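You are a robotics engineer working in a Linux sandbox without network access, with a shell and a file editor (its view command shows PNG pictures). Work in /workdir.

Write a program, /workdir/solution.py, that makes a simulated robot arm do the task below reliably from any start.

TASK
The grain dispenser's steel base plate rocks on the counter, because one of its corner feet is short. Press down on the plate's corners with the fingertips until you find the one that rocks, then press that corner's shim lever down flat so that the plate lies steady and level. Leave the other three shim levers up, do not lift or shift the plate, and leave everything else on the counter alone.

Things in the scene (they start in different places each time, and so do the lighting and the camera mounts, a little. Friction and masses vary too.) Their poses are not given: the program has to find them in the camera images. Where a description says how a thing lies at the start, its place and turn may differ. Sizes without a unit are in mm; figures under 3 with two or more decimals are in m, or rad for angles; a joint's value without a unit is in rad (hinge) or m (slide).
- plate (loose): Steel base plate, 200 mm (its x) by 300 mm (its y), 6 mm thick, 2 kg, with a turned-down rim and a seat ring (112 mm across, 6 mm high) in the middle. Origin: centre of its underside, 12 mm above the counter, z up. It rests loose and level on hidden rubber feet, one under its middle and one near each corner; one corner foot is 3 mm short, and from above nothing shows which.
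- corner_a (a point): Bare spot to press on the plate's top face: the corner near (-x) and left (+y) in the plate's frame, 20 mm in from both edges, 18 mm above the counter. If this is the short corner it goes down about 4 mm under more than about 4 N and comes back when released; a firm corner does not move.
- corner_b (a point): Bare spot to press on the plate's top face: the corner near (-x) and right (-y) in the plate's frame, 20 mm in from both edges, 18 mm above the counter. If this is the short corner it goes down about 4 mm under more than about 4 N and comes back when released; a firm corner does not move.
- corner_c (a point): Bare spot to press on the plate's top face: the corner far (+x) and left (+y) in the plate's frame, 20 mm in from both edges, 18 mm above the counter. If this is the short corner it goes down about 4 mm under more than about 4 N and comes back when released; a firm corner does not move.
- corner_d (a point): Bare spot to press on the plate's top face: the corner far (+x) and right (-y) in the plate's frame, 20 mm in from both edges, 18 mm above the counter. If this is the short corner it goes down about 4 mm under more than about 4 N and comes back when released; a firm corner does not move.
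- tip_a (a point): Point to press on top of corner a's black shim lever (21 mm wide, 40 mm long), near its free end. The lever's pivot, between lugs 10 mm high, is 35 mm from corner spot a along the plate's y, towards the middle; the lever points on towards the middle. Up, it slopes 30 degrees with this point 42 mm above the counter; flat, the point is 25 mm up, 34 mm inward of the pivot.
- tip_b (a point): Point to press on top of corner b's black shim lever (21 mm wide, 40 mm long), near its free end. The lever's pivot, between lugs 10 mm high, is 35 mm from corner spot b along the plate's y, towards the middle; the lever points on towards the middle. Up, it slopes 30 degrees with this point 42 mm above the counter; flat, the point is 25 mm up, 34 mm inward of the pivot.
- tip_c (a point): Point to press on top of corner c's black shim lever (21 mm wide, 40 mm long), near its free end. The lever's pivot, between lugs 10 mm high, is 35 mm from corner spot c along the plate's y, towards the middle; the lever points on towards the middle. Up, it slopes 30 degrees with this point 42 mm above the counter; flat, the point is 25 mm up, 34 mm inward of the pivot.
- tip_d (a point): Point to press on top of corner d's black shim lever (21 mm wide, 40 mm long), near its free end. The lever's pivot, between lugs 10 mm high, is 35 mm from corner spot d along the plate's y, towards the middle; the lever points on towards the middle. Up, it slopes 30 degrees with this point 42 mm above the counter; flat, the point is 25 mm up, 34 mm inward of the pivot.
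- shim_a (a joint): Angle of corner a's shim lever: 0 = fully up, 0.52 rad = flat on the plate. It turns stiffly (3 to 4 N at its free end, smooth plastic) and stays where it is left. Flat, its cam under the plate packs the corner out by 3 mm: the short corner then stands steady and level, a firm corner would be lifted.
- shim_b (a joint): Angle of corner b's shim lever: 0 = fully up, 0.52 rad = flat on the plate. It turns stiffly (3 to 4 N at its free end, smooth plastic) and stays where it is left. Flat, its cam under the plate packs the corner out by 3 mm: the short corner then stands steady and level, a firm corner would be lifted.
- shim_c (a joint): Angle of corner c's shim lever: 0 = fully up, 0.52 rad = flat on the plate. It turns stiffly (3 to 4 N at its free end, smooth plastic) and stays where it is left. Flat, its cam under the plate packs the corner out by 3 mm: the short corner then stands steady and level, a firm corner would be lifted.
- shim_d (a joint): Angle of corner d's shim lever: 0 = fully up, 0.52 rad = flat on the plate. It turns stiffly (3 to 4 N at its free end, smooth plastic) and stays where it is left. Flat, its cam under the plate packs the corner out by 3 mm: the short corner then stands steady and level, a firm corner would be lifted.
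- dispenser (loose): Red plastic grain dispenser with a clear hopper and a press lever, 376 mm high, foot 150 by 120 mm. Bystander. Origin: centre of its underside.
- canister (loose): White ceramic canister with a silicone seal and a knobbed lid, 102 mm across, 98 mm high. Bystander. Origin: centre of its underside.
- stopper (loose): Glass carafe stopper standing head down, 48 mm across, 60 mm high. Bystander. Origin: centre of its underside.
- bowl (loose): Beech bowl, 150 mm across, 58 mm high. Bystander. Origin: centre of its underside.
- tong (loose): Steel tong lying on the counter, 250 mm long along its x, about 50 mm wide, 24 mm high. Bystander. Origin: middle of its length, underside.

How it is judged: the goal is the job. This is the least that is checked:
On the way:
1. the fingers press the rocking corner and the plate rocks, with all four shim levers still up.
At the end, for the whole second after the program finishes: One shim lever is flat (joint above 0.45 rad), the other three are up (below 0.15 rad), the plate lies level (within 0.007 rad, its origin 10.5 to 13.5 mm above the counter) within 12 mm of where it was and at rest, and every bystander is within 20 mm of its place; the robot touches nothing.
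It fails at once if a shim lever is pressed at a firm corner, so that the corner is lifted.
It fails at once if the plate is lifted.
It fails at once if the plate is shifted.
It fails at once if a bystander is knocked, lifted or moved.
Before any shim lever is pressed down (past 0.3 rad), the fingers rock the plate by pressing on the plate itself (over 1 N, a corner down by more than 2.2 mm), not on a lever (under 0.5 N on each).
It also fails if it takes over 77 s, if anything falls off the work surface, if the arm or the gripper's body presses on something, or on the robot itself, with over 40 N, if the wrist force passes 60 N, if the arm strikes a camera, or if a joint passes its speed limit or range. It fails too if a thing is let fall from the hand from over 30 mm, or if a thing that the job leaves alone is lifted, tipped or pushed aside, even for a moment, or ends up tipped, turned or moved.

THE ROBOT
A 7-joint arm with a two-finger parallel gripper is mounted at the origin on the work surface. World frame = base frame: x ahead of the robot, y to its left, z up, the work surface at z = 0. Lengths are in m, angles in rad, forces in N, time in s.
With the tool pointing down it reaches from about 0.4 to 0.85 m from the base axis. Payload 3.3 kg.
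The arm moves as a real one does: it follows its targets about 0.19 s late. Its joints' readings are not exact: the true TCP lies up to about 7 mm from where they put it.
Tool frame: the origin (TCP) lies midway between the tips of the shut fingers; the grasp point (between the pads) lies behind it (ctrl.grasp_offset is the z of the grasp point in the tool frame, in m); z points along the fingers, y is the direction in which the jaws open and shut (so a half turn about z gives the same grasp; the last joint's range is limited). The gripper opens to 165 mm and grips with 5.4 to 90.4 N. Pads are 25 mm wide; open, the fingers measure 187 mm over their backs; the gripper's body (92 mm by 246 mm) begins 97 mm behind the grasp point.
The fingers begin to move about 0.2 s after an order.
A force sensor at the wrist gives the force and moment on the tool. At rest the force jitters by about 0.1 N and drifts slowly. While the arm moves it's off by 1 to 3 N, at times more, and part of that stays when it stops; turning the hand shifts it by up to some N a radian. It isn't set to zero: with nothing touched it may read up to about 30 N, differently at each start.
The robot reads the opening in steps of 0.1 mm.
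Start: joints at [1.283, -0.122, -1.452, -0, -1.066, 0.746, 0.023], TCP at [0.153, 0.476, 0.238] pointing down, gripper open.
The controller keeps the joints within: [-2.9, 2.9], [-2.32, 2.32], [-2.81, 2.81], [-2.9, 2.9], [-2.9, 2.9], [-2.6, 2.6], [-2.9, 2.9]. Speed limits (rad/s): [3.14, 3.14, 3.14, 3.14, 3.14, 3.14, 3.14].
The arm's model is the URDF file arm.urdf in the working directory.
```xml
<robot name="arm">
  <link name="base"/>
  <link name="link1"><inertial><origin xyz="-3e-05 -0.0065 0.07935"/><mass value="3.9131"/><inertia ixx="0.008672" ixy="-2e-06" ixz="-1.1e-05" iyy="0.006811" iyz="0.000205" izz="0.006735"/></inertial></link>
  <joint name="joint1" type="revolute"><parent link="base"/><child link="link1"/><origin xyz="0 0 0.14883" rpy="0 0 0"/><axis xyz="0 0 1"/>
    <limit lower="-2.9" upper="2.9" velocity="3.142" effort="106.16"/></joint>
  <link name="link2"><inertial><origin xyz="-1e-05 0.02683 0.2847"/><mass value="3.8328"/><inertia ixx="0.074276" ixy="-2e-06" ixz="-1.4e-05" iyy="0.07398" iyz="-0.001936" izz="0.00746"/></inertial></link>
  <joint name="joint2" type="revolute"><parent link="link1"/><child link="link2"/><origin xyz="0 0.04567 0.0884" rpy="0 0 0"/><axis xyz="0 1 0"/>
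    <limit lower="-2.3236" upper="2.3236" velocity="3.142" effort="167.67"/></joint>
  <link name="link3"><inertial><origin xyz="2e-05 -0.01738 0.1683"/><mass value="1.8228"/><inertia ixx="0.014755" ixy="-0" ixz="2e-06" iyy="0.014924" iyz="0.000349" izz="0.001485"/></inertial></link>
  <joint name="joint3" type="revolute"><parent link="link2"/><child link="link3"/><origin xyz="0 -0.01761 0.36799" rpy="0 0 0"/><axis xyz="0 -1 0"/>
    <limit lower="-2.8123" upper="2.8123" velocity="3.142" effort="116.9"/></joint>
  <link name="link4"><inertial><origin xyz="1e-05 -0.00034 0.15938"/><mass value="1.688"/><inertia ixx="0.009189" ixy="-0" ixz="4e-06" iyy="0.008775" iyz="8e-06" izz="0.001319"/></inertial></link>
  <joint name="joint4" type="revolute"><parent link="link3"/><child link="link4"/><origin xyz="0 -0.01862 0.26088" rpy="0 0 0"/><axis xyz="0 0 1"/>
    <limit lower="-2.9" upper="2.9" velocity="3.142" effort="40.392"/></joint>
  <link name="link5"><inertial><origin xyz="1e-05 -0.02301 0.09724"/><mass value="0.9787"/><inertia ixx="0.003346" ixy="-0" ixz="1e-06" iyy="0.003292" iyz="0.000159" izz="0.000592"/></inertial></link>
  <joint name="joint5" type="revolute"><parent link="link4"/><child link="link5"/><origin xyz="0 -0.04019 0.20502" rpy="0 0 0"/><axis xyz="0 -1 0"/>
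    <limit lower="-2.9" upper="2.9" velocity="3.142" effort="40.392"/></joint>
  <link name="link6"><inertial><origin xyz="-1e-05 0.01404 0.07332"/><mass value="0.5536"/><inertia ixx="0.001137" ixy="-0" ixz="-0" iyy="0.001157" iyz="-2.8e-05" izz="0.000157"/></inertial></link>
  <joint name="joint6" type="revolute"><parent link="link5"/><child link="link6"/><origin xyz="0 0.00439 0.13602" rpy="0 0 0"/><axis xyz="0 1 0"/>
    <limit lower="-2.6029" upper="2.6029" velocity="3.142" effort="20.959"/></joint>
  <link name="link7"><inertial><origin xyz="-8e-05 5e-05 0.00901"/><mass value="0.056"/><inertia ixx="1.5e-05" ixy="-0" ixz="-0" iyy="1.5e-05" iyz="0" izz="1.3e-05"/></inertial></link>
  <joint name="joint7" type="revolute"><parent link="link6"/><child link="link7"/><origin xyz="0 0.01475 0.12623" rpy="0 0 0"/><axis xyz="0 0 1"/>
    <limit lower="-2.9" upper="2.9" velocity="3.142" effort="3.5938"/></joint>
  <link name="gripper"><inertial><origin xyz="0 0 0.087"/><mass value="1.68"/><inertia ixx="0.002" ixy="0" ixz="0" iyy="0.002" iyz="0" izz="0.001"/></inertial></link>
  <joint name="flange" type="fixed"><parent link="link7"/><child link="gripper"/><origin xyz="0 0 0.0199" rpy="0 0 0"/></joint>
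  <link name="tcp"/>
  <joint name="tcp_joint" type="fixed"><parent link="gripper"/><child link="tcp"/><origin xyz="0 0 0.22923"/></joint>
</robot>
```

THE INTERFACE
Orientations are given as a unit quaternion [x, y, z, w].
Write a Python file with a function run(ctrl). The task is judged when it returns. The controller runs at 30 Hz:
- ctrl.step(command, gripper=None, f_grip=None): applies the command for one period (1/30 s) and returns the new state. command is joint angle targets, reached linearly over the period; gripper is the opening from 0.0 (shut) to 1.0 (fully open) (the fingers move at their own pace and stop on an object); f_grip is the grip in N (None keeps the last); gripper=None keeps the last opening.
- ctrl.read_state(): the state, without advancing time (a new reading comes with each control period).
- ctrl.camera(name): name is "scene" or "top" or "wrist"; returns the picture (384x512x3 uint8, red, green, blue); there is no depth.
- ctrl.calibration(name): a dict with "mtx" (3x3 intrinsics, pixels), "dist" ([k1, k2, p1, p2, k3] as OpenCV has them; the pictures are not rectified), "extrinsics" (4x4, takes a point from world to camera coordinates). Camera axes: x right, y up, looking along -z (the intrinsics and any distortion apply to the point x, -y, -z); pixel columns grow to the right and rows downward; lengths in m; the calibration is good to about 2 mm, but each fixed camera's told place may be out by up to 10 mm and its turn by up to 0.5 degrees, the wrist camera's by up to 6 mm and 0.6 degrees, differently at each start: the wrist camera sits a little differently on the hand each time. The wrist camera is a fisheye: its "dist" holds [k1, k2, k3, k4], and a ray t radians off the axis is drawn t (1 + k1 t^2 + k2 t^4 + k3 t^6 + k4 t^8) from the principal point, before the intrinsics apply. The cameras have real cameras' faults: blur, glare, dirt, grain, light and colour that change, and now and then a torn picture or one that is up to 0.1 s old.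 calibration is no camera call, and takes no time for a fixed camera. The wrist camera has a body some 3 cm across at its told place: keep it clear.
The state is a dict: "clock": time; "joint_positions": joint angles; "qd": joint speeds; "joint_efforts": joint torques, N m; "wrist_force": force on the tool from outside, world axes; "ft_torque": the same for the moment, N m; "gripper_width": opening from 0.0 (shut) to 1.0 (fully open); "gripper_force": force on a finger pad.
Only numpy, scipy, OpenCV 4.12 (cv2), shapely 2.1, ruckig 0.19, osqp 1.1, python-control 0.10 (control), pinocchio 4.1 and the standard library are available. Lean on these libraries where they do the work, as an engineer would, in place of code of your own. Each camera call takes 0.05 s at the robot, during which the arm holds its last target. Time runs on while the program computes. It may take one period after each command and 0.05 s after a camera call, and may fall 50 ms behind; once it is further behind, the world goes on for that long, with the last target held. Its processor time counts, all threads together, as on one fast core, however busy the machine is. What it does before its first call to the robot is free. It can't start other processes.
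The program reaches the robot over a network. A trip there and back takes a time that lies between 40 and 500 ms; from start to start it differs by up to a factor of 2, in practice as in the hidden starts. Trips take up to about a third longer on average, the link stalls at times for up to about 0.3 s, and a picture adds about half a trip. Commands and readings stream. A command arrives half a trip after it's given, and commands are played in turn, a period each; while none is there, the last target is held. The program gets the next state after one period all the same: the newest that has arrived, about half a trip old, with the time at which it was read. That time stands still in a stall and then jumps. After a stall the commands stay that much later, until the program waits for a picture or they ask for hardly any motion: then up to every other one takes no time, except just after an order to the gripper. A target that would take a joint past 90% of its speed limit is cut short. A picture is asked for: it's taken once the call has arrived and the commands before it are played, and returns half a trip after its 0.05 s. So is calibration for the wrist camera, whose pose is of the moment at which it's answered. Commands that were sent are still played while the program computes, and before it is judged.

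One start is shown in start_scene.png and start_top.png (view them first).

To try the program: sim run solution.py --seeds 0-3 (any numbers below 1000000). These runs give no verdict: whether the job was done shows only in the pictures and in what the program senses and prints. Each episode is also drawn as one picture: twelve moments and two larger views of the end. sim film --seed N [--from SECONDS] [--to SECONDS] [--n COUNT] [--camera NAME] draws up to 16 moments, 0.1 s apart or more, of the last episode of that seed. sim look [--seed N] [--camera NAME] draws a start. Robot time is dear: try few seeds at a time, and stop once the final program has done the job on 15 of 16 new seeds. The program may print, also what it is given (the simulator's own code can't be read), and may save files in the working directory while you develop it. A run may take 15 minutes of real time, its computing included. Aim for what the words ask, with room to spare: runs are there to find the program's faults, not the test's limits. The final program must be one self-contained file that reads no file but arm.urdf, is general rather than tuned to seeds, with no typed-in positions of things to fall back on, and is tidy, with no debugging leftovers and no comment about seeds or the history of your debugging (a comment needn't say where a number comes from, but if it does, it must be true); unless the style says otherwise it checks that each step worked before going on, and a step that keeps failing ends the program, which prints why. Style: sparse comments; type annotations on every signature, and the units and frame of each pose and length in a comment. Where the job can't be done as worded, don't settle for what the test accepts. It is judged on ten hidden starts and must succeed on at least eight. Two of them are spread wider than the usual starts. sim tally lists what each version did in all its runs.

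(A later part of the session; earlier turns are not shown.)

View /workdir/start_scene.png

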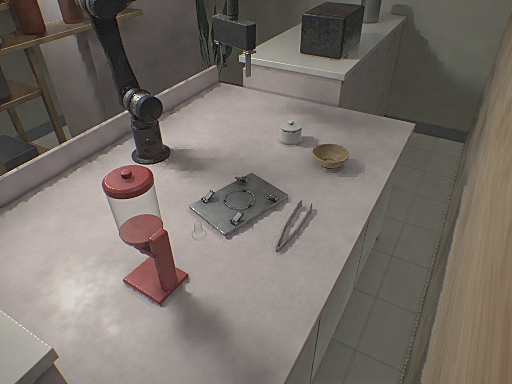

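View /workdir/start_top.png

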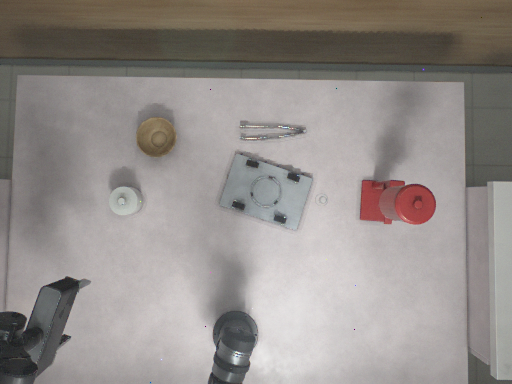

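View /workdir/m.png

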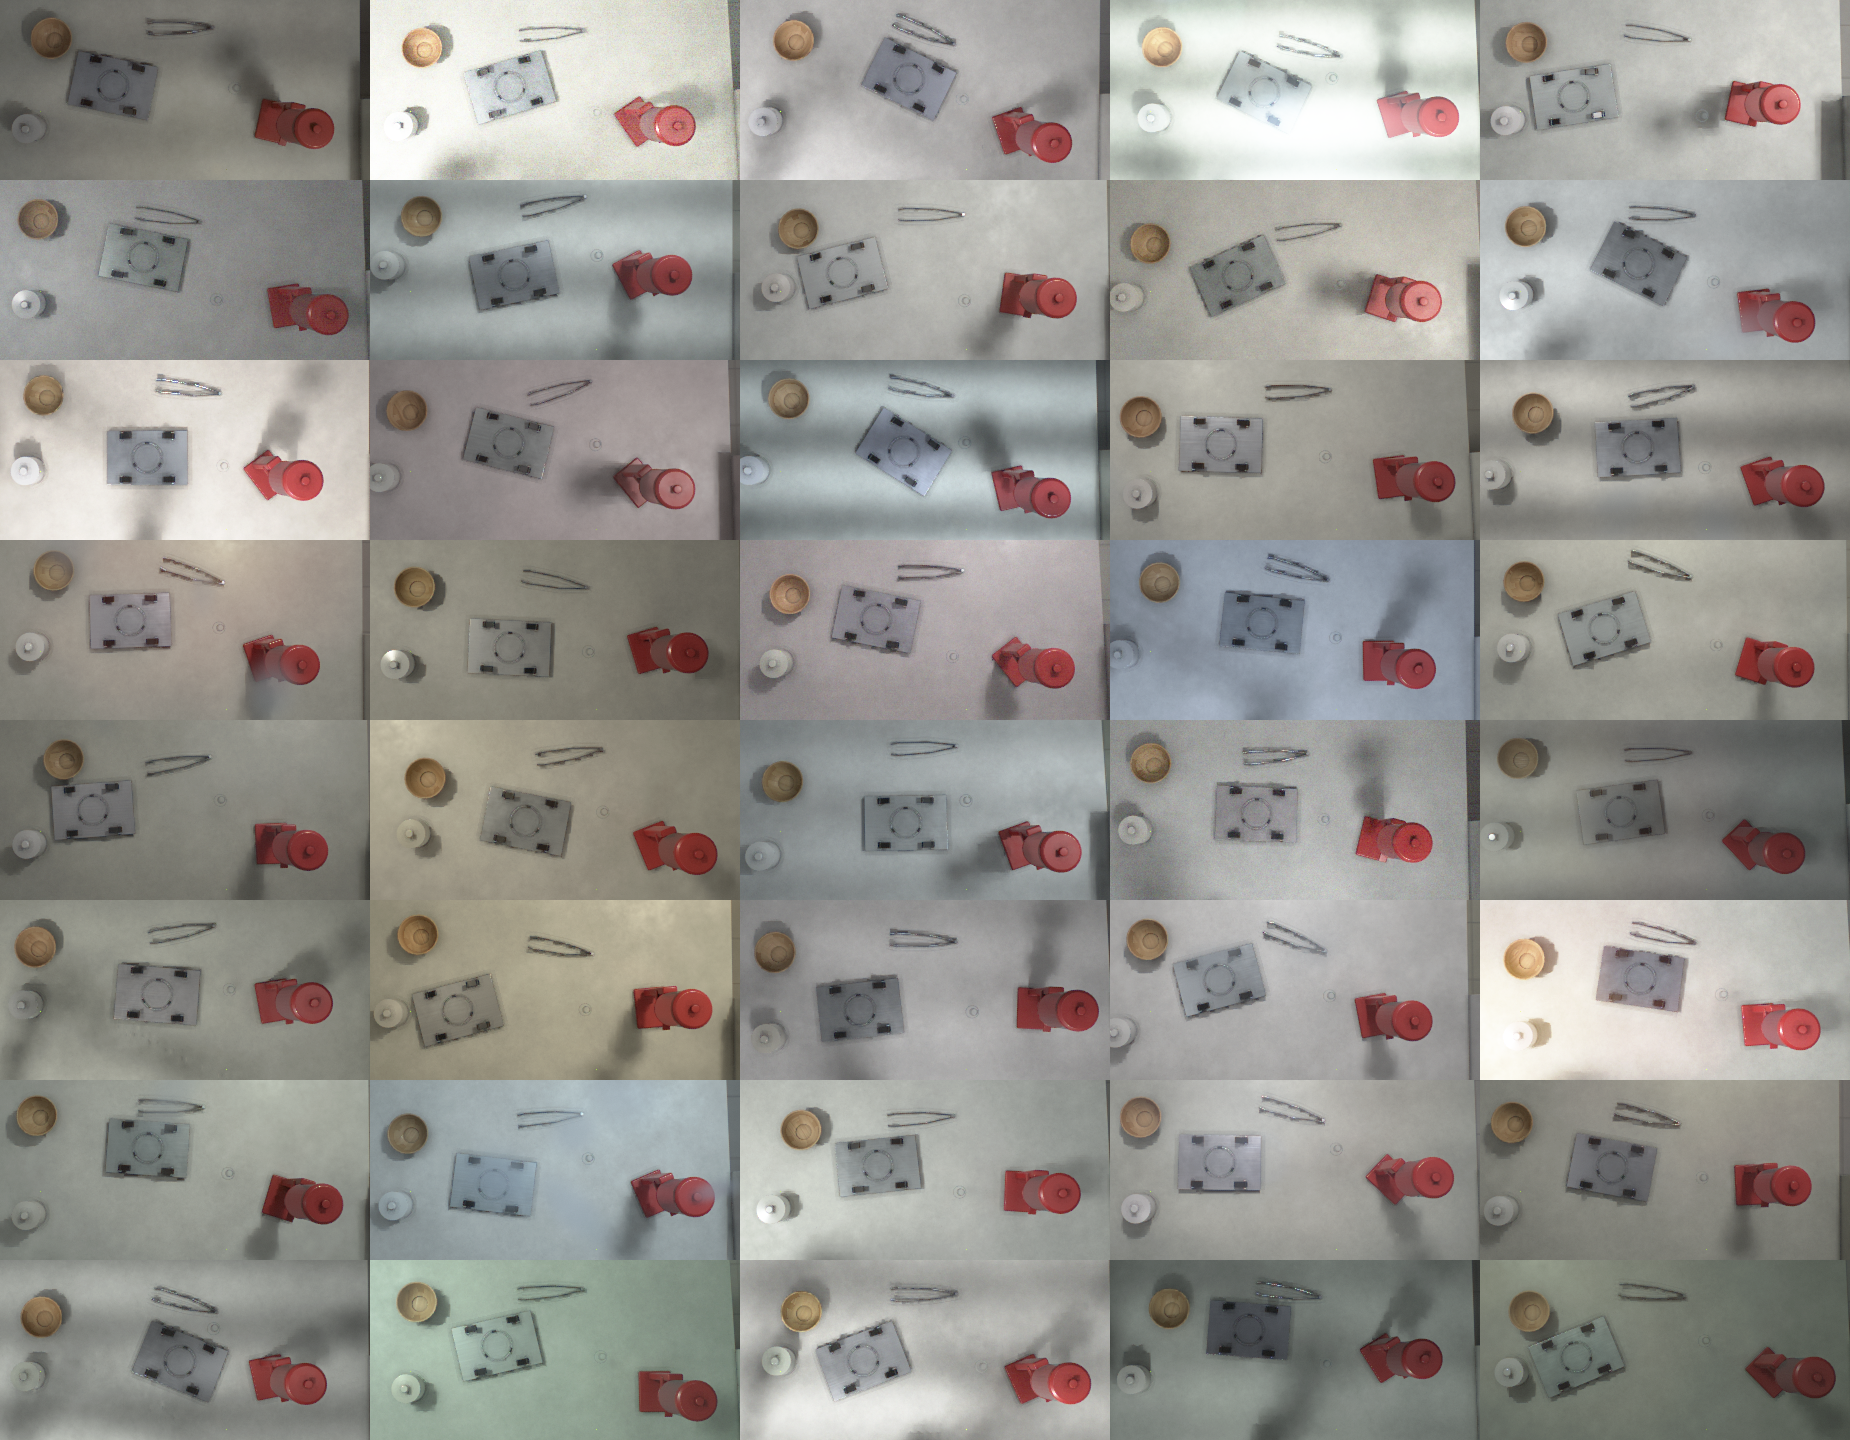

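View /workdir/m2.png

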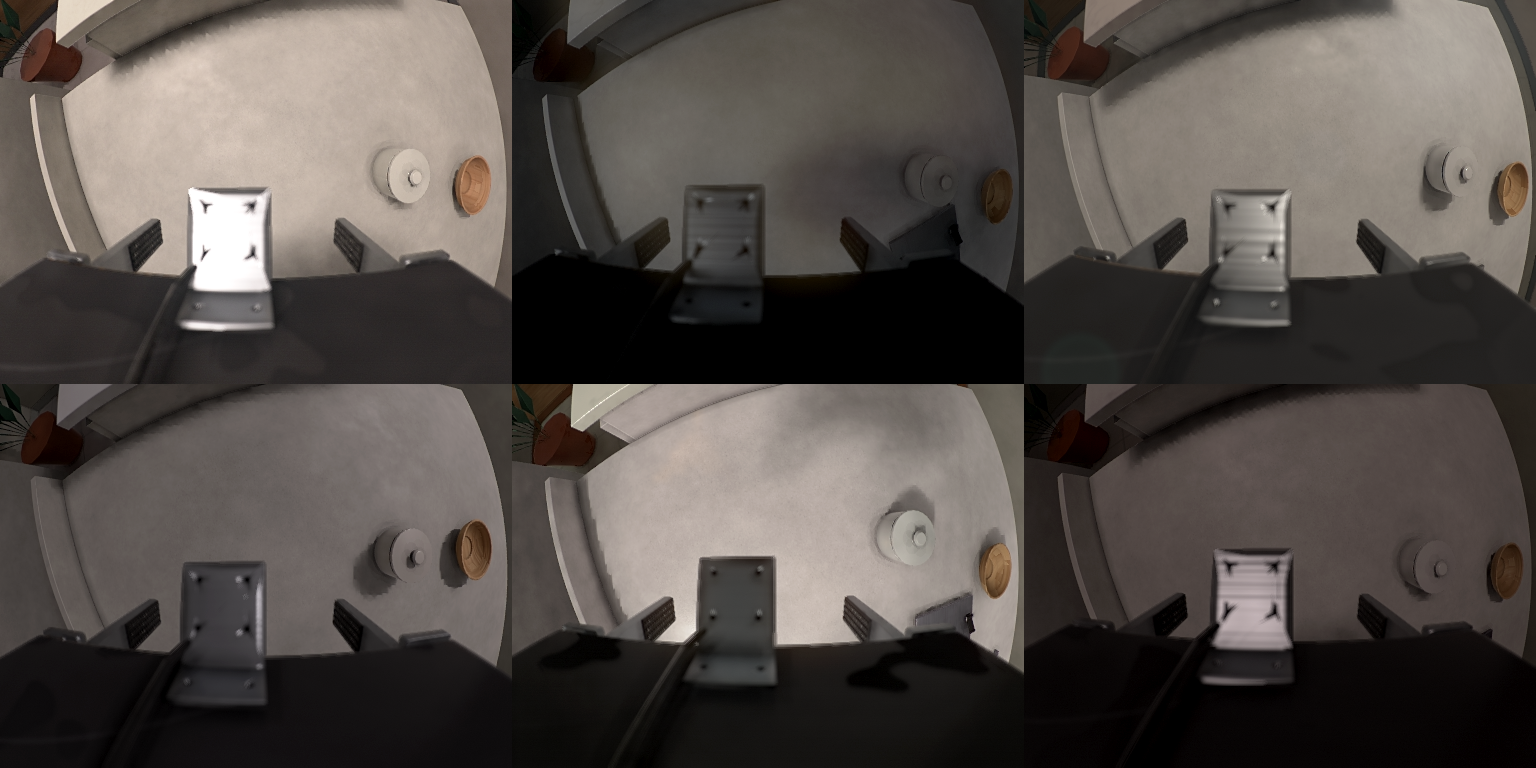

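```bash
cd /workdir; cat > dev/part_vision.py <<'E'
"""Find the rocking corner of the base plate by touch and press its shim lever flat.

Lengths are in m, angles in rad, forces in N, times in s. Poses are in the world (base)
frame unless a comment says otherwise; heights are above the counter.
"""
from collections.abc import Iterable
from dataclasses import dataclass
from typing import Any

import cv2
import numpy as np
import pinocchio as pin
from scipy.ndimage import map_coordinates
from scipy.optimize import minimize
from shapely import Point, Polygon

Array = np.ndarray

# Plate frame, m: distances from the plate's centre, heights above the counter.
PLATE_HALF = np.array([0.100, 0.150])
PLATE_TOP = 0.018
RING_RADIUS, RING_TOP = 0.054, 0.023
CORNER_SPOT = np.array([0.080, 0.130])
LEVER_SPOT = np.array([0.080, 0.062])
LEVER_HALF_WIDTH = 0.0105
LEVER_ROOT_YZ, LEVER_END_YZ = (0.095, 0.025), (0.062, 0.044)
LEVER_UP_TOP, LEVER_FLAT_TOP = 0.045, 0.025
CORNER_SIGNS = ((-1, 1), (1, 1), (1, -1), (-1, -1))

# Heights of the dispenser's red foot and lid, and a radius that holds all of it, m.
DISPENSER_FOOT, DISPENSER_LID, DISPENSER_RADIUS = 0.010, 0.355, 0.096

# The part of the counter that is searched: centre and half sizes, world x and y, m.
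SEARCH_CENTRE, SEARCH_HALF = np.array([0.55, 0.0]), np.array([0.45, 0.70])
MIN_MATCH = 0.35


class Failure(Exception):
    """A step did not work, and the program cannot go on."""


def rotation(yaw: float) -> Array:
    return np.array([[np.cos(yaw), -np.sin(yaw)], [np.sin(yaw), np.cos(yaw)]])


@dataclass
class Plate:
    xy: Array  # centre, world, m
    yaw: float  # turn of the plate's x from the world's x, rad

    def to_world(self, local: Array) -> Array:
        """Plate-frame xy to world xy, m."""
        return self.xy + local @ rotation(self.yaw).T


class View:
    """One picture with its calibration."""

    def __init__(self, image: Array, calibration: dict[str, Any], on_wrist: bool) -> None:
        self.image = image
        self.on_wrist = on_wrist
        self.mtx = np.asarray(calibration["mtx"], float)
        self.dist = np.asarray(calibration["dist"], float)
        self.world_to_cv = np.diag([1.0, -1.0, -1.0, 1.0]) @ calibration["extrinsics"]
        self.eye = np.linalg.inv(self.world_to_cv)[:3, 3]  # world, m

    def unblocked(self) -> Array:
        """Mask of the pixels that the hand and the camera's bracket never cover."""
        mask = np.ones(self.image.shape[:2], np.float32)
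        if self.on_wrist:
            mask[236:] = 0
            mask[160:, 158:290] = 0
        return mask

    def flatten(self, layer: Array, origin: Array, size: Array, cell: float, z: float) -> Array:
        """Resample a layer onto the plane at height z: pixel (u, v) is world origin + cell * (u, v), m."""
        plane = np.array([[cell, 0, origin[0]], [0, cell, origin[1]], [0, 0, z], [0, 0, 1]])
        to_grid = np.linalg.inv(self.world_to_cv[:3] @ plane)
        lens = cv2.fisheye if self.on_wrist else cv2
        maps = lens.initUndistortRectifyMap(
            self.mtx, self.dist, np.eye(3), to_grid, (int(size[0]), int(size[1])), cv2.CV_32FC1)
        return cv2.remap(layer, *maps, cv2.INTER_LINEAR)


def plate_edges() -> tuple[Array, Array]:
    """Points on the plate's visible edges and their tangents, plate frame, m."""
    lines = []
    for sx, sy in CORNER_SIGNS:
        x, y = PLATE_HALF * (sx, sy)
        lines += [((x, 0, PLATE_TOP), (x, y, PLATE_TOP)), ((0, y, PLATE_TOP), (x, y, PLATE_TOP))]
        sides = sx * LEVER_SPOT[0] + np.array([-LEVER_HALF_WIDTH, LEVER_HALF_WIDTH])
        roots = [(side, sy * LEVER_ROOT_YZ[0], LEVER_ROOT_YZ[1]) for side in sides]
        ends = [(side, sy * LEVER_END_YZ[0], LEVER_END_YZ[1]) for side in sides]
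        lines += [*zip(roots, ends), ends]
    ring = [(RING_RADIUS * np.cos(a), RING_RADIUS * np.sin(a), RING_TOP)
            for a in np.linspace(0, 2 * np.pi, 57)]
    lines += zip(ring, ring[1:])
    points, tangents = [], []
    for start, end in np.array(lines):
        count = round(np.linalg.norm(end - start) / 0.003)
        points += [start + (end - start) * (i + 0.5) / count for i in range(count)]
        tangents += [0.001 * (end - start) / np.linalg.norm(end - start)] * count
    return np.array(points), np.array(tangents)


EDGE_POINTS, EDGE_TANGENTS = plate_edges()


def seen_edges(plate: Plate, eye: Array) -> tuple[Array, Array]:
    """Where the edges appear from eye on the plate's top plane (world xy, m), and their
    normals as doubled-angle unit vectors, which do not care which side is brighter."""
    def cast(points: Array) -> Array:
        spread = (eye[2] - PLATE_TOP) / (eye[2] - points[:, 2:])
        return eye[:2] + (plate.to_world(points[:, :2]) - eye[:2]) * spread

    xy = cast(EDGE_POINTS)
    along = cast(EDGE_POINTS + EDGE_TANGENTS) - xy
    doubled = 2 * np.arctan2(along[:, 1], along[:, 0])
    return xy, -np.column_stack([np.cos(doubled), np.sin(doubled)])


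def edge_field(flat: Array, valid: Array) -> tuple[Array, Array]:
    """Doubled-angle gradient direction (length 0 to 1) and compressed gradient strength."""
    smooth = cv2.GaussianBlur(np.log(flat + 10), (0, 0), 1.0)
    gx, gy = (cv2.Sobel(smooth, cv2.CV_32F, *order) for order in ((1, 0), (0, 1)))
    energy = (gx * gx + gy * gy).sum(2)
    valid = cv2.erode(valid, np.ones((7, 7))) > 0.99
    floor = 4 * np.median(energy[valid]) + 1e-6
    direction = np.dstack([(gx * gx - gy * gy).sum(2), 2 * (gx * gy).sum(2)])
    direction *= (valid / (energy + floor))[..., None]
    return direction, (energy / floor) ** 0.2


def match_plate(view: View, centre: Array, half: Array, yaws: Iterable[float],
                cell: float) -> tuple[Plate, float]:
    """Best plate pose in the area centre +- half (world, m), and how well its edges match (0 to 1)."""
    origin, size = centre - half, np.round(2 * half / cell)
    flat = view.flatten(view.image.astype(np.float32), origin, size, cell, PLATE_TOP)
    valid = view.flatten(view.unblocked(), origin, size, cell, PLATE_TOP)
    direction, strength = edge_field(flat, valid)

    reach = round(0.2 / cell)
    best, start = -np.inf, np.zeros(4)
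    for yaw in yaws:
        xy, normals = seen_edges(Plate(centre, yaw), view.eye)
        u, v = (np.round((xy - centre) / cell).astype(int) + reach).T
        template = np.zeros((2 * reach + 1, 2 * reach + 1, 2), np.float32)
        np.add.at(template, (v, u), normals)
        _, score, _, place = cv2.minMaxLoc(cv2.matchTemplate(direction, template, cv2.TM_CCORR))
        if score > best:
            best, start = score, np.array([*(origin + cell * (np.array(place) + reach)), yaw, 1.0])

    def sample(layers: Array, pose: Array) -> tuple[Array, Array]:
        # pose: world x, y (m), yaw (rad), and a scale that takes up the camera's height error.
        xy, normals = seen_edges(Plate(pose[:2], pose[2]), view.eye)
        grid = ((pose[:2] + (xy - pose[:2]) * pose[3] - origin) / cell).T[::-1]
        values = [map_coordinates(layers[..., k], grid, order=1) for k in range(layers.shape[2])]
        return (np.column_stack(values[:2]) * normals).sum(1), values[-1]

    weighted = direction * strength[..., None]
    simplex = np.vstack([start, start + np.diag([2 * cell, 2 * cell, 0.015, 0.015])])
    pose = minimize(lambda p: -sample(weighted, p)[0].mean(), start, method="Nelder-Mead",
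                    options={"initial_simplex": simplex, "xatol": 2e-4, "fatol": 1e-3}).x
    agreement, visible = sample(np.dstack([direction, valid]), pose)
    global LAST; LAST=(flat,origin,cell,pose,visible.mean())
    return Plate(pose[:2], pose[2]), float(agreement.sum() / max(visible.sum(), 0.5 * len(visible)))


def find_dispenser(view: View) -> Array | None:
    """World xy (m) of the upright through both the red foot and the red lid, if there is one."""
    red, green, blue = cv2.split(cv2.GaussianBlur(view.image.astype(np.float32), (0, 0), 1.5))
    mask = ((red > 1.3 * green) & (red - green > 3 * (green - blue))).astype(np.float32)
    cell = 0.005
    origin, size = SEARCH_CENTRE - SEARCH_HALF, np.round(2 * SEARCH_HALF / cell)
    both = np.minimum(*(view.flatten(mask, origin, size, cell, z) for z in (DISPENSER_FOOT, DISPENSER_LID)))
    _, share, _, place = cv2.minMaxLoc(cv2.GaussianBlur(both, (0, 0), 0.04 / cell))
    return origin + cell * np.array(place) if share > 0.3 else None
E
cat > dev/tv.py <<'E'
import sys,pickle,time; sys.path.insert(0,'dev')
import part_vision as V, numpy as np, cv2
cv2.setNumThreads(1)
def overlay(view,k=1):
    flat,o,c,p,vis=V.LAST
    im=np.clip(flat[...,::-1]*150/np.median(flat[flat>0]),0,255).astype(np.uint8); im=cv2.resize(im,None,fx=k,fy=k,interpolation=cv2.INTER_CUBIC)
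    xy,_=V.seen_edges(V.Plate(p[:2],p[2]),view.eye); g=((p[:2]+(xy-p[:2])*p[3]-o)/c+.5)*k-.5
    for u,v in g[::2]: 
        if 0<=v<im.shape[0]-1 and 0<=u<im.shape[1]-1: im[round(v),round(u)]=(0,255,0)
    return im
if __name__=='__main__':
  o=pickle.load(open('dev/ex1_1.pkl','rb')); ims=[]
  for s in range(48):
    v=V.View(cv2.imread(f'dev/top/{s}.png')[...,::-1].copy(),o[0][2],False); t=time.time()
    p,m=V.match_plate(v,V.SEARCH_CENTRE,V.SEARCH_HALF,np.radians(np.arange(-90,90,3)),0.004)
    d=V.find_dispenser(v)
    print(s,p.xy.round(3),round(np.degrees(p.yaw),1),round(m,2),V.LAST[3][3].round(3),d,round(time.time()-t,2))
    im=overlay(v)
    if d is not None: cv2.circle(im,tuple(((d-V.LAST[1])/.004).astype(int)),24,(255,0,0))
    ims.append(im[10:270,30:180])
  cv2.imwrite('m.png',np.vstack([np.hstack(ims[i*12:i*12+12]) for i in range(4)]))
  v=V.View(o[0][1],o[0][2],False); p,m=V.match_plate(v,V.SEARCH_CENTRE,V.SEARCH_HALF,np.radians(np.arange(-90,90,3)),0.004); print(p,m); ims=[]
  for i in (3,4,5):
    v=V.View(o[i][1],o[i][2],True);t=time.time(); r=V.match_plate(v,p.xy,np.array([.24,.24]),p.yaw+np.radians(np.arange(-4,4.1,1)),0.002); print(r,V.LAST[3:],time.time()-t); ims.append(overlay(v,2.5))
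  cv2.imwrite('m2.png',np.hstack(ims))
E
python3 dev/tv.py
```

View /workdir/m.png

View /workdir/m2.png

```text
0 [ 0.534 -0.121] -25.7 0.6 1.021 [ 0.5   -0.525] 0.38
1 [0.497 0.142] 8.3 0.65 0.987 [ 0.43  -0.535] 0.35
2 [ 0.54  -0.047] -8.1 0.69 1.006 [ 0.425 -0.44 ] 0.33
3 [ 0.586 -0.142] -21.0 0.69 1.008 [ 0.475 -0.56 ] 0.33
4 [0.541 0.09 ] -4.7 0.68 1.011 [ 0.445 -0.535] 0.35
5 [ 0.595 -0.018] -1.1 0.73 1.011 [ 0.51  -0.545] 0.35
6 [ 0.506 -0.041] -9.7 0.56 1.031 [ 0.455 -0.47 ] 0.35
7 [ 0.519 -0.035] -3.6 0.68 1.023 [ 0.435 -0.495] 0.35
8 [0.589 0.074] -11.7 0.65 1.026 [ 0.445 -0.5  ] 0.36
9 [ 0.58 -0.01] 15.3 0.63 1.0 [ 0.455 -0.465] 0.35
10 [ 0.611 -0.124] -26.9 0.68 1.03 [ 0.41  -0.495] 0.37
11 [ 0.564 -0.075] -26.1 0.48 0.997 [ 0.475 -0.545] 0.34
12 [0.548 0.145] 8.7 0.67 1.018 [ 0.51  -0.465] 0.35
13 [ 0.62  -0.022] -12.6 0.61 1.007 [ 0.43 -0.54] 0.33
14 [ 0.551 -0.038] 11.3 0.57 1.013 [ 0.54 -0.47] 0.36
15 [0.561 0.114] 13.3 0.67 1.0 [ 0.475 -0.51 ] 0.37
16 [0.55  0.031] 23.8 0.69 1.026 [ 0.46 -0.5 ] 0.34
17 [ 0.594 -0.09 ] -27.3 0.67 1.026 [ 0.42 -0.5 ] 0.35
18 [ 0.546 -0.042] -0.4 0.65 0.999 [ 0.47 -0.47] 0.36
19 [ 0.595 -0.018] -14.8 0.7 1.008 [ 0.445 -0.475] 0.36
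20 [ 0.562 -0.109] -31.9 0.55 1.003 [ 0.42 -0.49] 0.38
21 [0.592 0.093] -3.2 0.61 0.988 [ 0.465 -0.53 ] 0.4
22 [ 0.581 -0.086] 3.1 0.54 1.008 [ 0.45 -0.53] 0.4
23 [0.599 0.024] 1.6 0.62 1.004 [ 0.46 -0.46] 0.4
24 [ 0.508 -0.011] -2.8 0.63 0.979 [ 0.49  -0.515] 0.4
25 [ 0.611 -0.008] -11.8 0.61 0.984 [ 0.445 -0.5  ] 0.37
26 [ 0.6   -0.061] -6.7 0.69 0.997 [ 0.445 -0.48 ] 0.35
27 [0.581 0.037] 16.5 0.64 0.993 [ 0.45 -0.5 ] 0.37
28 [0.565 0.162] 3.8 0.64 1.009 [ 0.44  -0.485] 0.38
29 [ 0.528 -0.066] -11.3 0.68 1.017 [ 0.43  -0.535] 0.34
30 [ 0.523 -0.117] 0.9 0.68 1.026 [ 0.435 -0.52 ] 0.37
31 [ 0.553 -0.038] -2.7 0.51 1.009 [ 0.46 -0.47] 0.35
32 [ 0.562 -0.011] 7.1 0.63 1.02 [ 0.435 -0.47 ] 0.35
33 [ 0.558 -0.085] -5.3 0.61 1.025 [ 0.515 -0.5  ] 0.34
34 [0.497 0.168] 14.2 0.66 0.997 [ 0.5   -0.525] 0.35
35 [0.503 0.055] 6.5 0.67 1.024 [ 0.49 -0.57] 0.34
36 [0.612 0.091] 14.5 0.64 1.0 [ 0.47  -0.465] 0.35
37 [ 0.611 -0.098] -8.9 0.72 1.024 [ 0.445 -0.515] 0.38
38 [ 0.652 -0.05 ] -4.6 0.64 0.992 [ 0.455 -0.525] 0.36
39 [0.513 0.039] -7.7 0.59 1.004 [ 0.475 -0.53 ] 0.36
40 [ 0.585 -0.003] 5.5 0.7 0.994 [ 0.485 -0.52 ] 0.39
41 [0.6   0.099] -1.8 0.58 0.999 [ 0.53  -0.525] 0.39
42 [0.582 0.009] -11.2 0.66 0.993 [ 0.505 -0.495] 0.37
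43 [ 0.53  -0.165] -22.7 0.63 1.036 [ 0.46 -0.48] 0.37
44 [0.588 0.038] 13.2 0.6 1.0 [ 0.41 -0.53] 0.38
45 [0.528 0.049] 20.3 0.59 1.002 [ 0.46  -0.545] 0.37
46 [ 0.645 -0.015] -5.3 0.66 1.002 [ 0.525 -0.5  ] 0.38
47 [0.546 0.148] 21.8 0.64 0.997 [ 0.475 -0.56 ] 0.36
Plate(xy=array([ 0.53408803, -0.12132553]), yaw=np.float64(-0.4496481618370711)) 0.6016005608583063
(Plate(xy=array([ 0.51716627, -0.12284634]), yaw=np.float64(-0.44537388752085294)), 0.6852190727218601) (array([ 0.51716627, -0.12284634, -0.44537389,  0.99326976]), np.float32(0.7883334)) 0.05885457992553711
(Plate(xy=array([ 0.5167094 , -0.12887734]), yaw=np.float64(-0.44078004360787887)), 0.34193253417327707) (array([ 0.5167094 , -0.12887734, -0.44078004,  1.00741438]), np.float32(0.22932918)) 0.07172155380249023
(Plate(xy=array([ 0.52232235, -0.12763409]), yaw=np.float64(-0.4635749926909125)), 0.6552659983092042) (array([ 0.52232235, -0.12763409, -0.46357499,  0.99942057]), np.float32(0.57056075)) 0.06855130195617676
```

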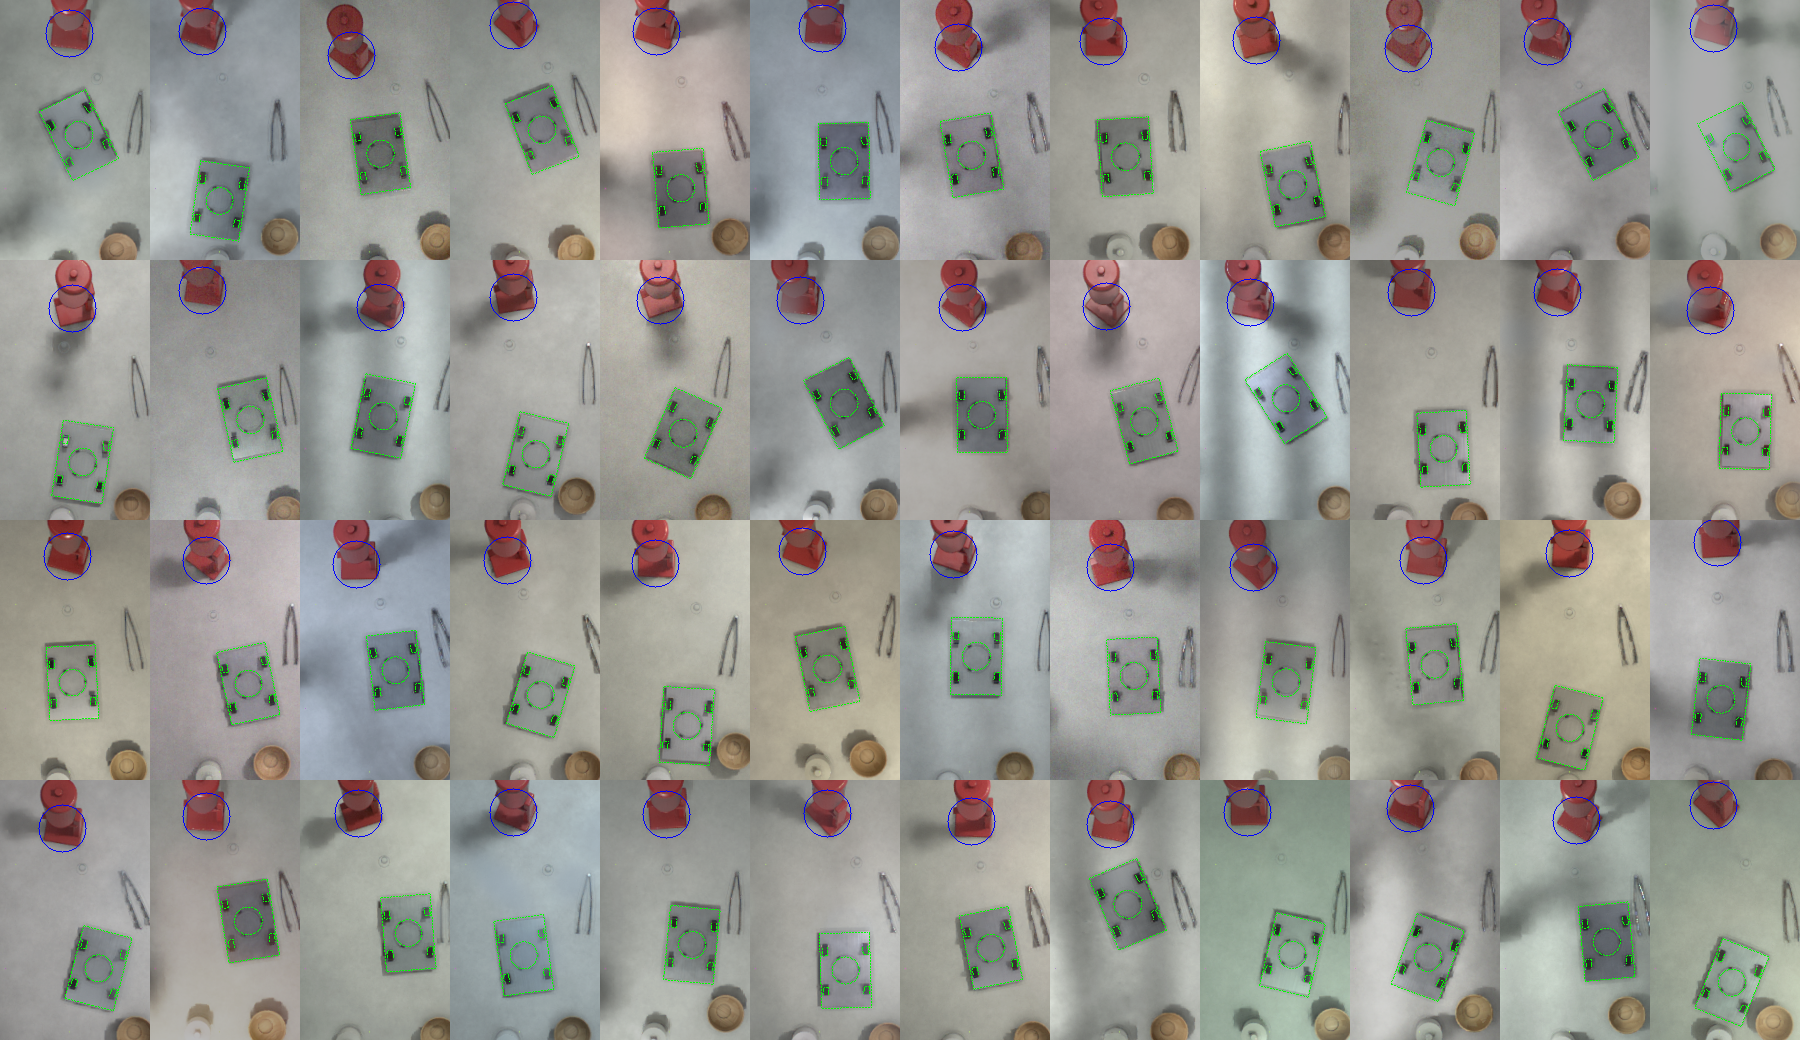

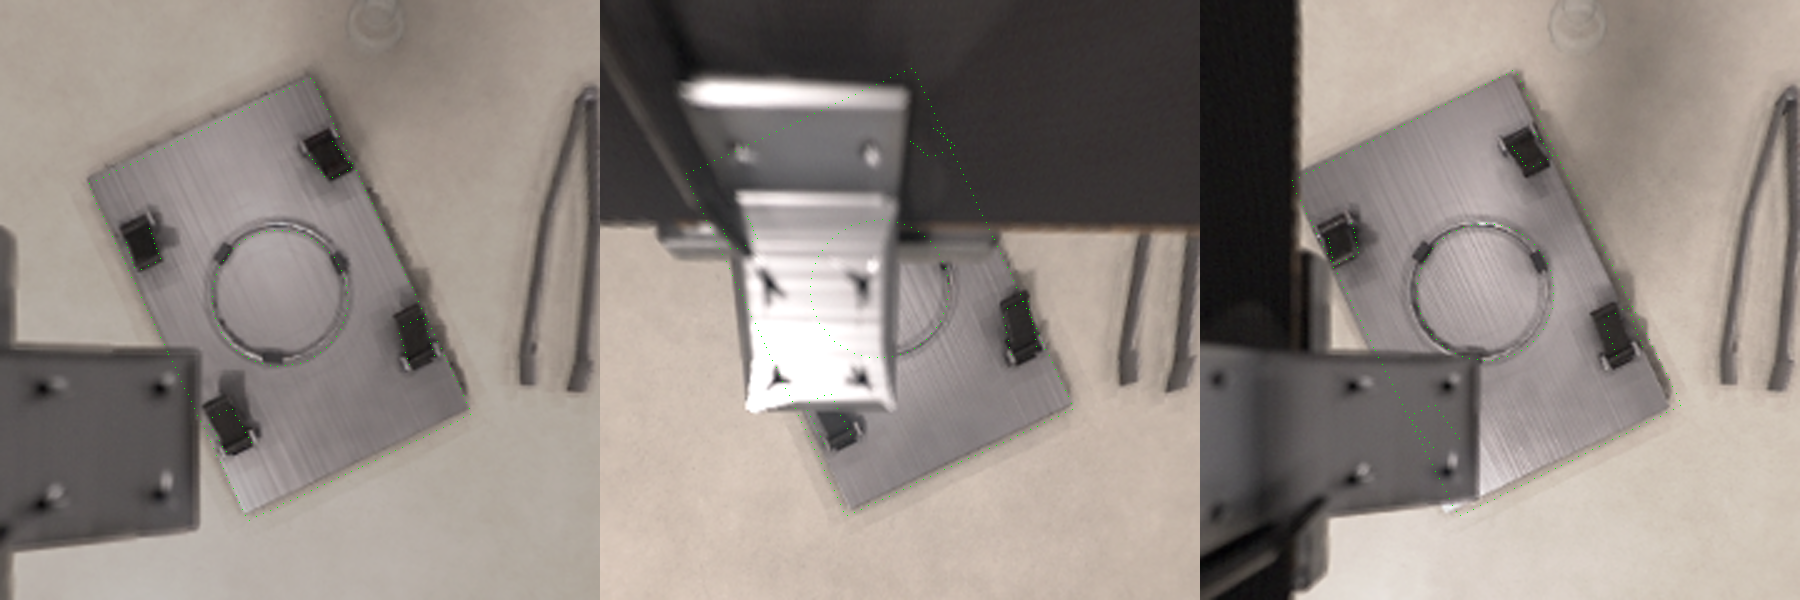

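```bash
cd /workdir; cat > dev/tv2.py <<'E'
from tv import *
o=pickle.load(open('dev/ex1_1.pkl','rb')); ims=[]
p=V.Plate(np.array([.52,-.123]),-.45)
for i in (3,5):
    v=V.View(o[i][1],o[i][2],True); r=V.match_plate(v,p.xy,np.array([.24,.24]),p.yaw+np.radians(np.arange(-4,4.1,1)),0.002); print(r,V.LAST[3:],v.eye); ims.append(overlay(v,5)[100:1100,150:1050])
cv2.imwrite('m2.png',np.hstack(ims))
E
sed -i 's/im\[round(v),round(u)\]=(0,255,0)/cv2.circle(im,(round(u),round(v)),int(k>2),(0,255,0),-1)/' dev/tv.py; python3 dev/tv2.py
```

View /workdir/m2.png

```text
(Plate(xy=array([ 0.51715164, -0.12295238]), yaw=np.float64(-0.4467873000124348)), 0.6826642523753373) (array([ 0.51715164, -0.12295238, -0.4467873 ,  0.99222675]), np.float32(0.7885385)) [ 0.52367674 -0.06146062  0.42973018]
(Plate(xy=array([ 0.52238826, -0.12771662]), yaw=np.float64(-0.46471316644137317)), 0.6519472835822648) (array([ 0.52238826, -0.12771662, -0.46471317,  0.9998827 ]), np.float32(0.5706698)) [ 0.57366597 -0.06154069  0.34969518]
```

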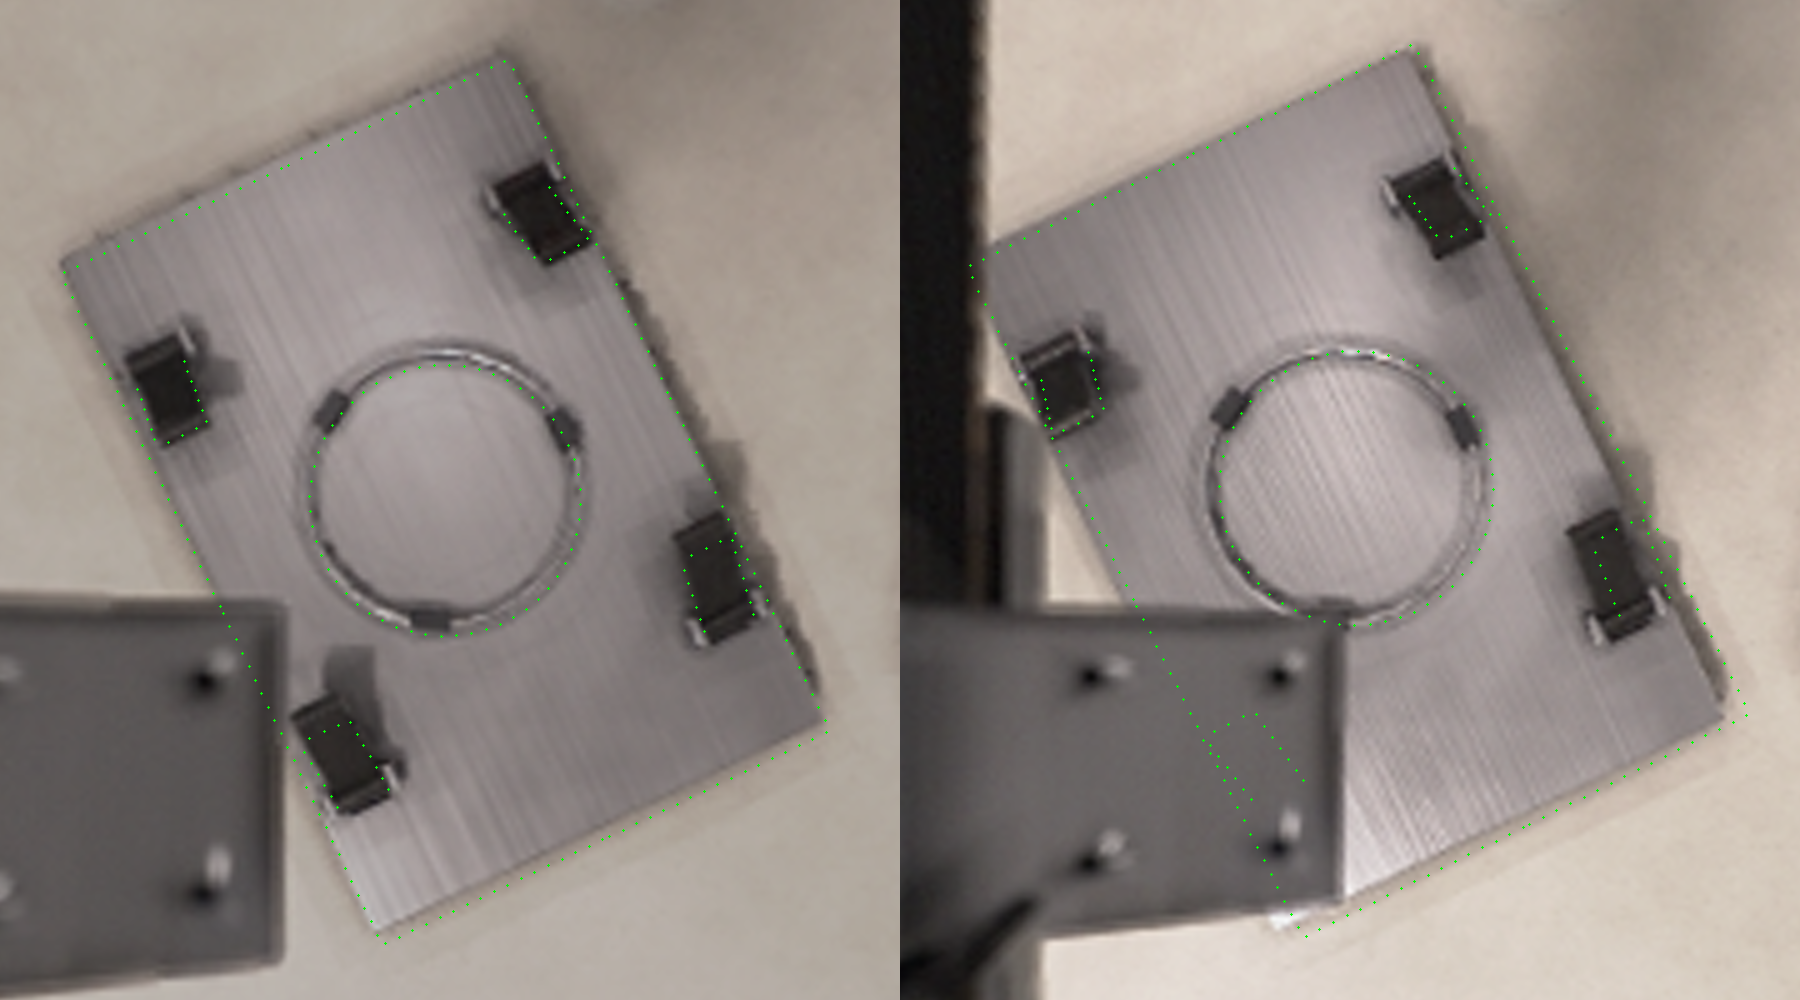

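```bash
cd /workdir; cat > dev/part_arm0.py <<'E'

from ruckig import InputParameter, Ruckig, Synchronization, Trajectory
PERIOD=1/30
class Arm:
    def __init__(self, ctrl):
        self.model = pin.buildModelFromUrdf("arm.urdf"); self.data=self.model.createData(); self.tcp=self.model.getFrameId("tcp")
        self.ctrl=ctrl; self.state=ctrl.read_state(); self.q=np.array(self.state["joint_positions"]); self.posture=self.q.copy()
        T=self.fk(self.q); self.target=np.r_[T.translation,np.arctan2(-T.rotation[1,0],-T.rotation[0,0])]; self.log=[]
    def fk(self,q):
        pin.framesForwardKinematics(self.model,self.data,q); return self.data.oMf[self.tcp].copy()
    def command(self,pose):
        R=pin.rpy.rpyToMatrix(0,np.pi,pose[3]); q=self.q
        for _ in range(3):
            T=self.fk(q); e=np.r_[pose[:3]-T.translation,pin.log3(R@T.rotation.T)]
            J=pin.computeFrameJacobian(self.model,self.data,q,self.tcp,pin.LOCAL_WORLD_ALIGNED); J[:,3]=0
            q=q+J.T@np.linalg.solve(J@J.T+1e-6*np.eye(6),e)
        self.q=q; self.target=np.array(pose); self.state=self.ctrl.step(q,0.0)
        s=self.state; self.log.append(np.r_[s['clock'],pose,self.fk(np.array(s['joint_positions'])).translation,s['wrist_force'],s['ft_torque'],q,s['joint_positions']])
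    def hold(self,t):
        for _ in range(round(t/PERIOD)): self.command(self.target)
    def move(self,pose,speed=0.3):
        i=InputParameter(4); i.current_position=self.target; i.target_position=pose
        i.max_velocity=[speed]*3+[1.6]; i.max_acceleration=[0.8]*3+[4]; i.max_jerk=[5]*3+[20]; i.synchronization=Synchronization.Phase
        tr=Trajectory(4); Ruckig(4).calculate(i,tr)
        for t in np.arange(PERIOD,tr.duration+PERIOD,PERIOD): self.command(np.array(tr.at_time(min(t,tr.duration))[0]))
def run(ctrl):
    import pickle,os
    arm=Arm(ctrl); views=[]
    def look(n):
        a=(ctrl.camera(n),ctrl.calibration(n),n=='wrist'); views.append(a); return View(*a)
    p,m=match_plate(look('top'),SEARCH_CENTRE,SEARCH_HALF,np.radians(np.arange(-90,90,3)),0.004); print(p,m)
    b=np.arctan2(p.xy[1],p.xy[0]); fits=[]
    for sg in (-1,1):
        yaw=b+sg*np.pi/2; arm.move(np.r_[p.xy-rotation(yaw)@[0.14,0],0.22,yaw]); arm.hold(0.7)
        f,m=match_plate(look('wrist'),p.xy,np.array([.24,.24]),p.yaw+np.radians(np.arange(-4,4.1,1)),0.002); print(f,m,arm.state['clock']); fits.append(f)
    p=Plate((fits[0].xy+fits[1].xy)/2,(fits[0].yaw+fits[1].yaw)/2)
    for k,sg in enumerate(CORNER_SIGNS):
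        xy=p.to_world(CORNER_SPOT*sg); yaw=p.yaw+np.pi/2
        arm.move(np.r_[xy,0.07,yaw]); arm.move(np.r_[xy,0.028 if k==0 else z0+0.005,yaw],0.1); arm.hold(0.7)
        f0=np.mean([l[10] for l in arm.log[-5:]]); zc=None
        while arm.target[2]>0.003:
            arm.command(arm.target-[0,0,0.0025*PERIOD,0]); f=arm.state['wrist_force'][2]-f0
            if zc is None and f>2.5: zc=arm.log[-1][7]
            if f>9: break
        if k==0: z0=zc
        arm.hold(0.8); print(k,zc,arm.log[-1][:11])
        if k==0: look('scene')
        arm.move(np.r_[xy,0.07,yaw],0.1)
    pickle.dump((views,np.array(arm.log)),open(f'dev/ex2_{len(os.listdir("dev"))}.pkl','wb'))
E
cat dev/part_vision.py dev/part_arm0.py > dev/ex2.py; sim run dev/ex2.py --seeds 1; ls dev
```

```text
seed 1: ran (42.35 s, 0.38 s of it while the program computed)
  peaks (forces smoothed over 0.04 s; joint_speed as a share of its limit): {'wrist_N': 13.07, 'joint_speed': 0.6}
  printed:
    Plate(xy=array([0.48856518, 0.16577684]), yaw=np.float64(0.13418319084503913)) 0.6513634918568231
    Plate(xy=array([0.49907771, 0.14832526]), yaw=np.float64(0.1461578299950872)) 0.6947946239490388 3.2667
    Plate(xy=array([0.49521492, 0.13049219]), yaw=np.float64(0.15491235957171978)) 0.6399967519651345 6.8167
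    0 0.014922344482212718 [ 1.66750000e+01  3.98555301e-01  2.55941174e-01  1.29166667e-02
      1.72133142e+00  3.98561144e-01  2.55953531e-01  1.47985079e-02
     -1.56728929e+00 -6.85023385e+00  9.66688608e+00]
    1 0.014533021953434838 [ 2.41417000e+01  5.56745856e-01  2.79935926e-01  1.22556778e-02
      1.72133142e+00  5.56729130e-01  2.79997805e-01  1.44088995e-02
     -1.90886768e+00 -6.41472581e+00  9.81047632e+00]
    2 0.01178562035794195 [ 3.30750000e+01  5.95737328e-01  2.28762728e-02  9.00567782e-03
      1.72133142e+00  5.95856565e-01  2.28470097e-02  1.08864834e-02
     -1.82561877e+00 -5.61538451e+00  9.61512319e+00]
    3 0.014973857937216895 [ 4.01083000e+01  4.37546772e-01 -1.11847878e-03  1.30056778e-02
      1.72133142e+00  4.37591821e-01 -1.15435033e-03  1.47289891e-02
     -1.30409483e+00 -5.29885917e+00  9.36062207e+00]
seed 1 drawn, picture: /workdir/pics/film_2_1.png
1 run
ex1.py
ex1_1.pkl
ex2.py
ex2_9.pkl
part_arm0.py
part_vision.py
top
tv.py
tv2.py
wr
```

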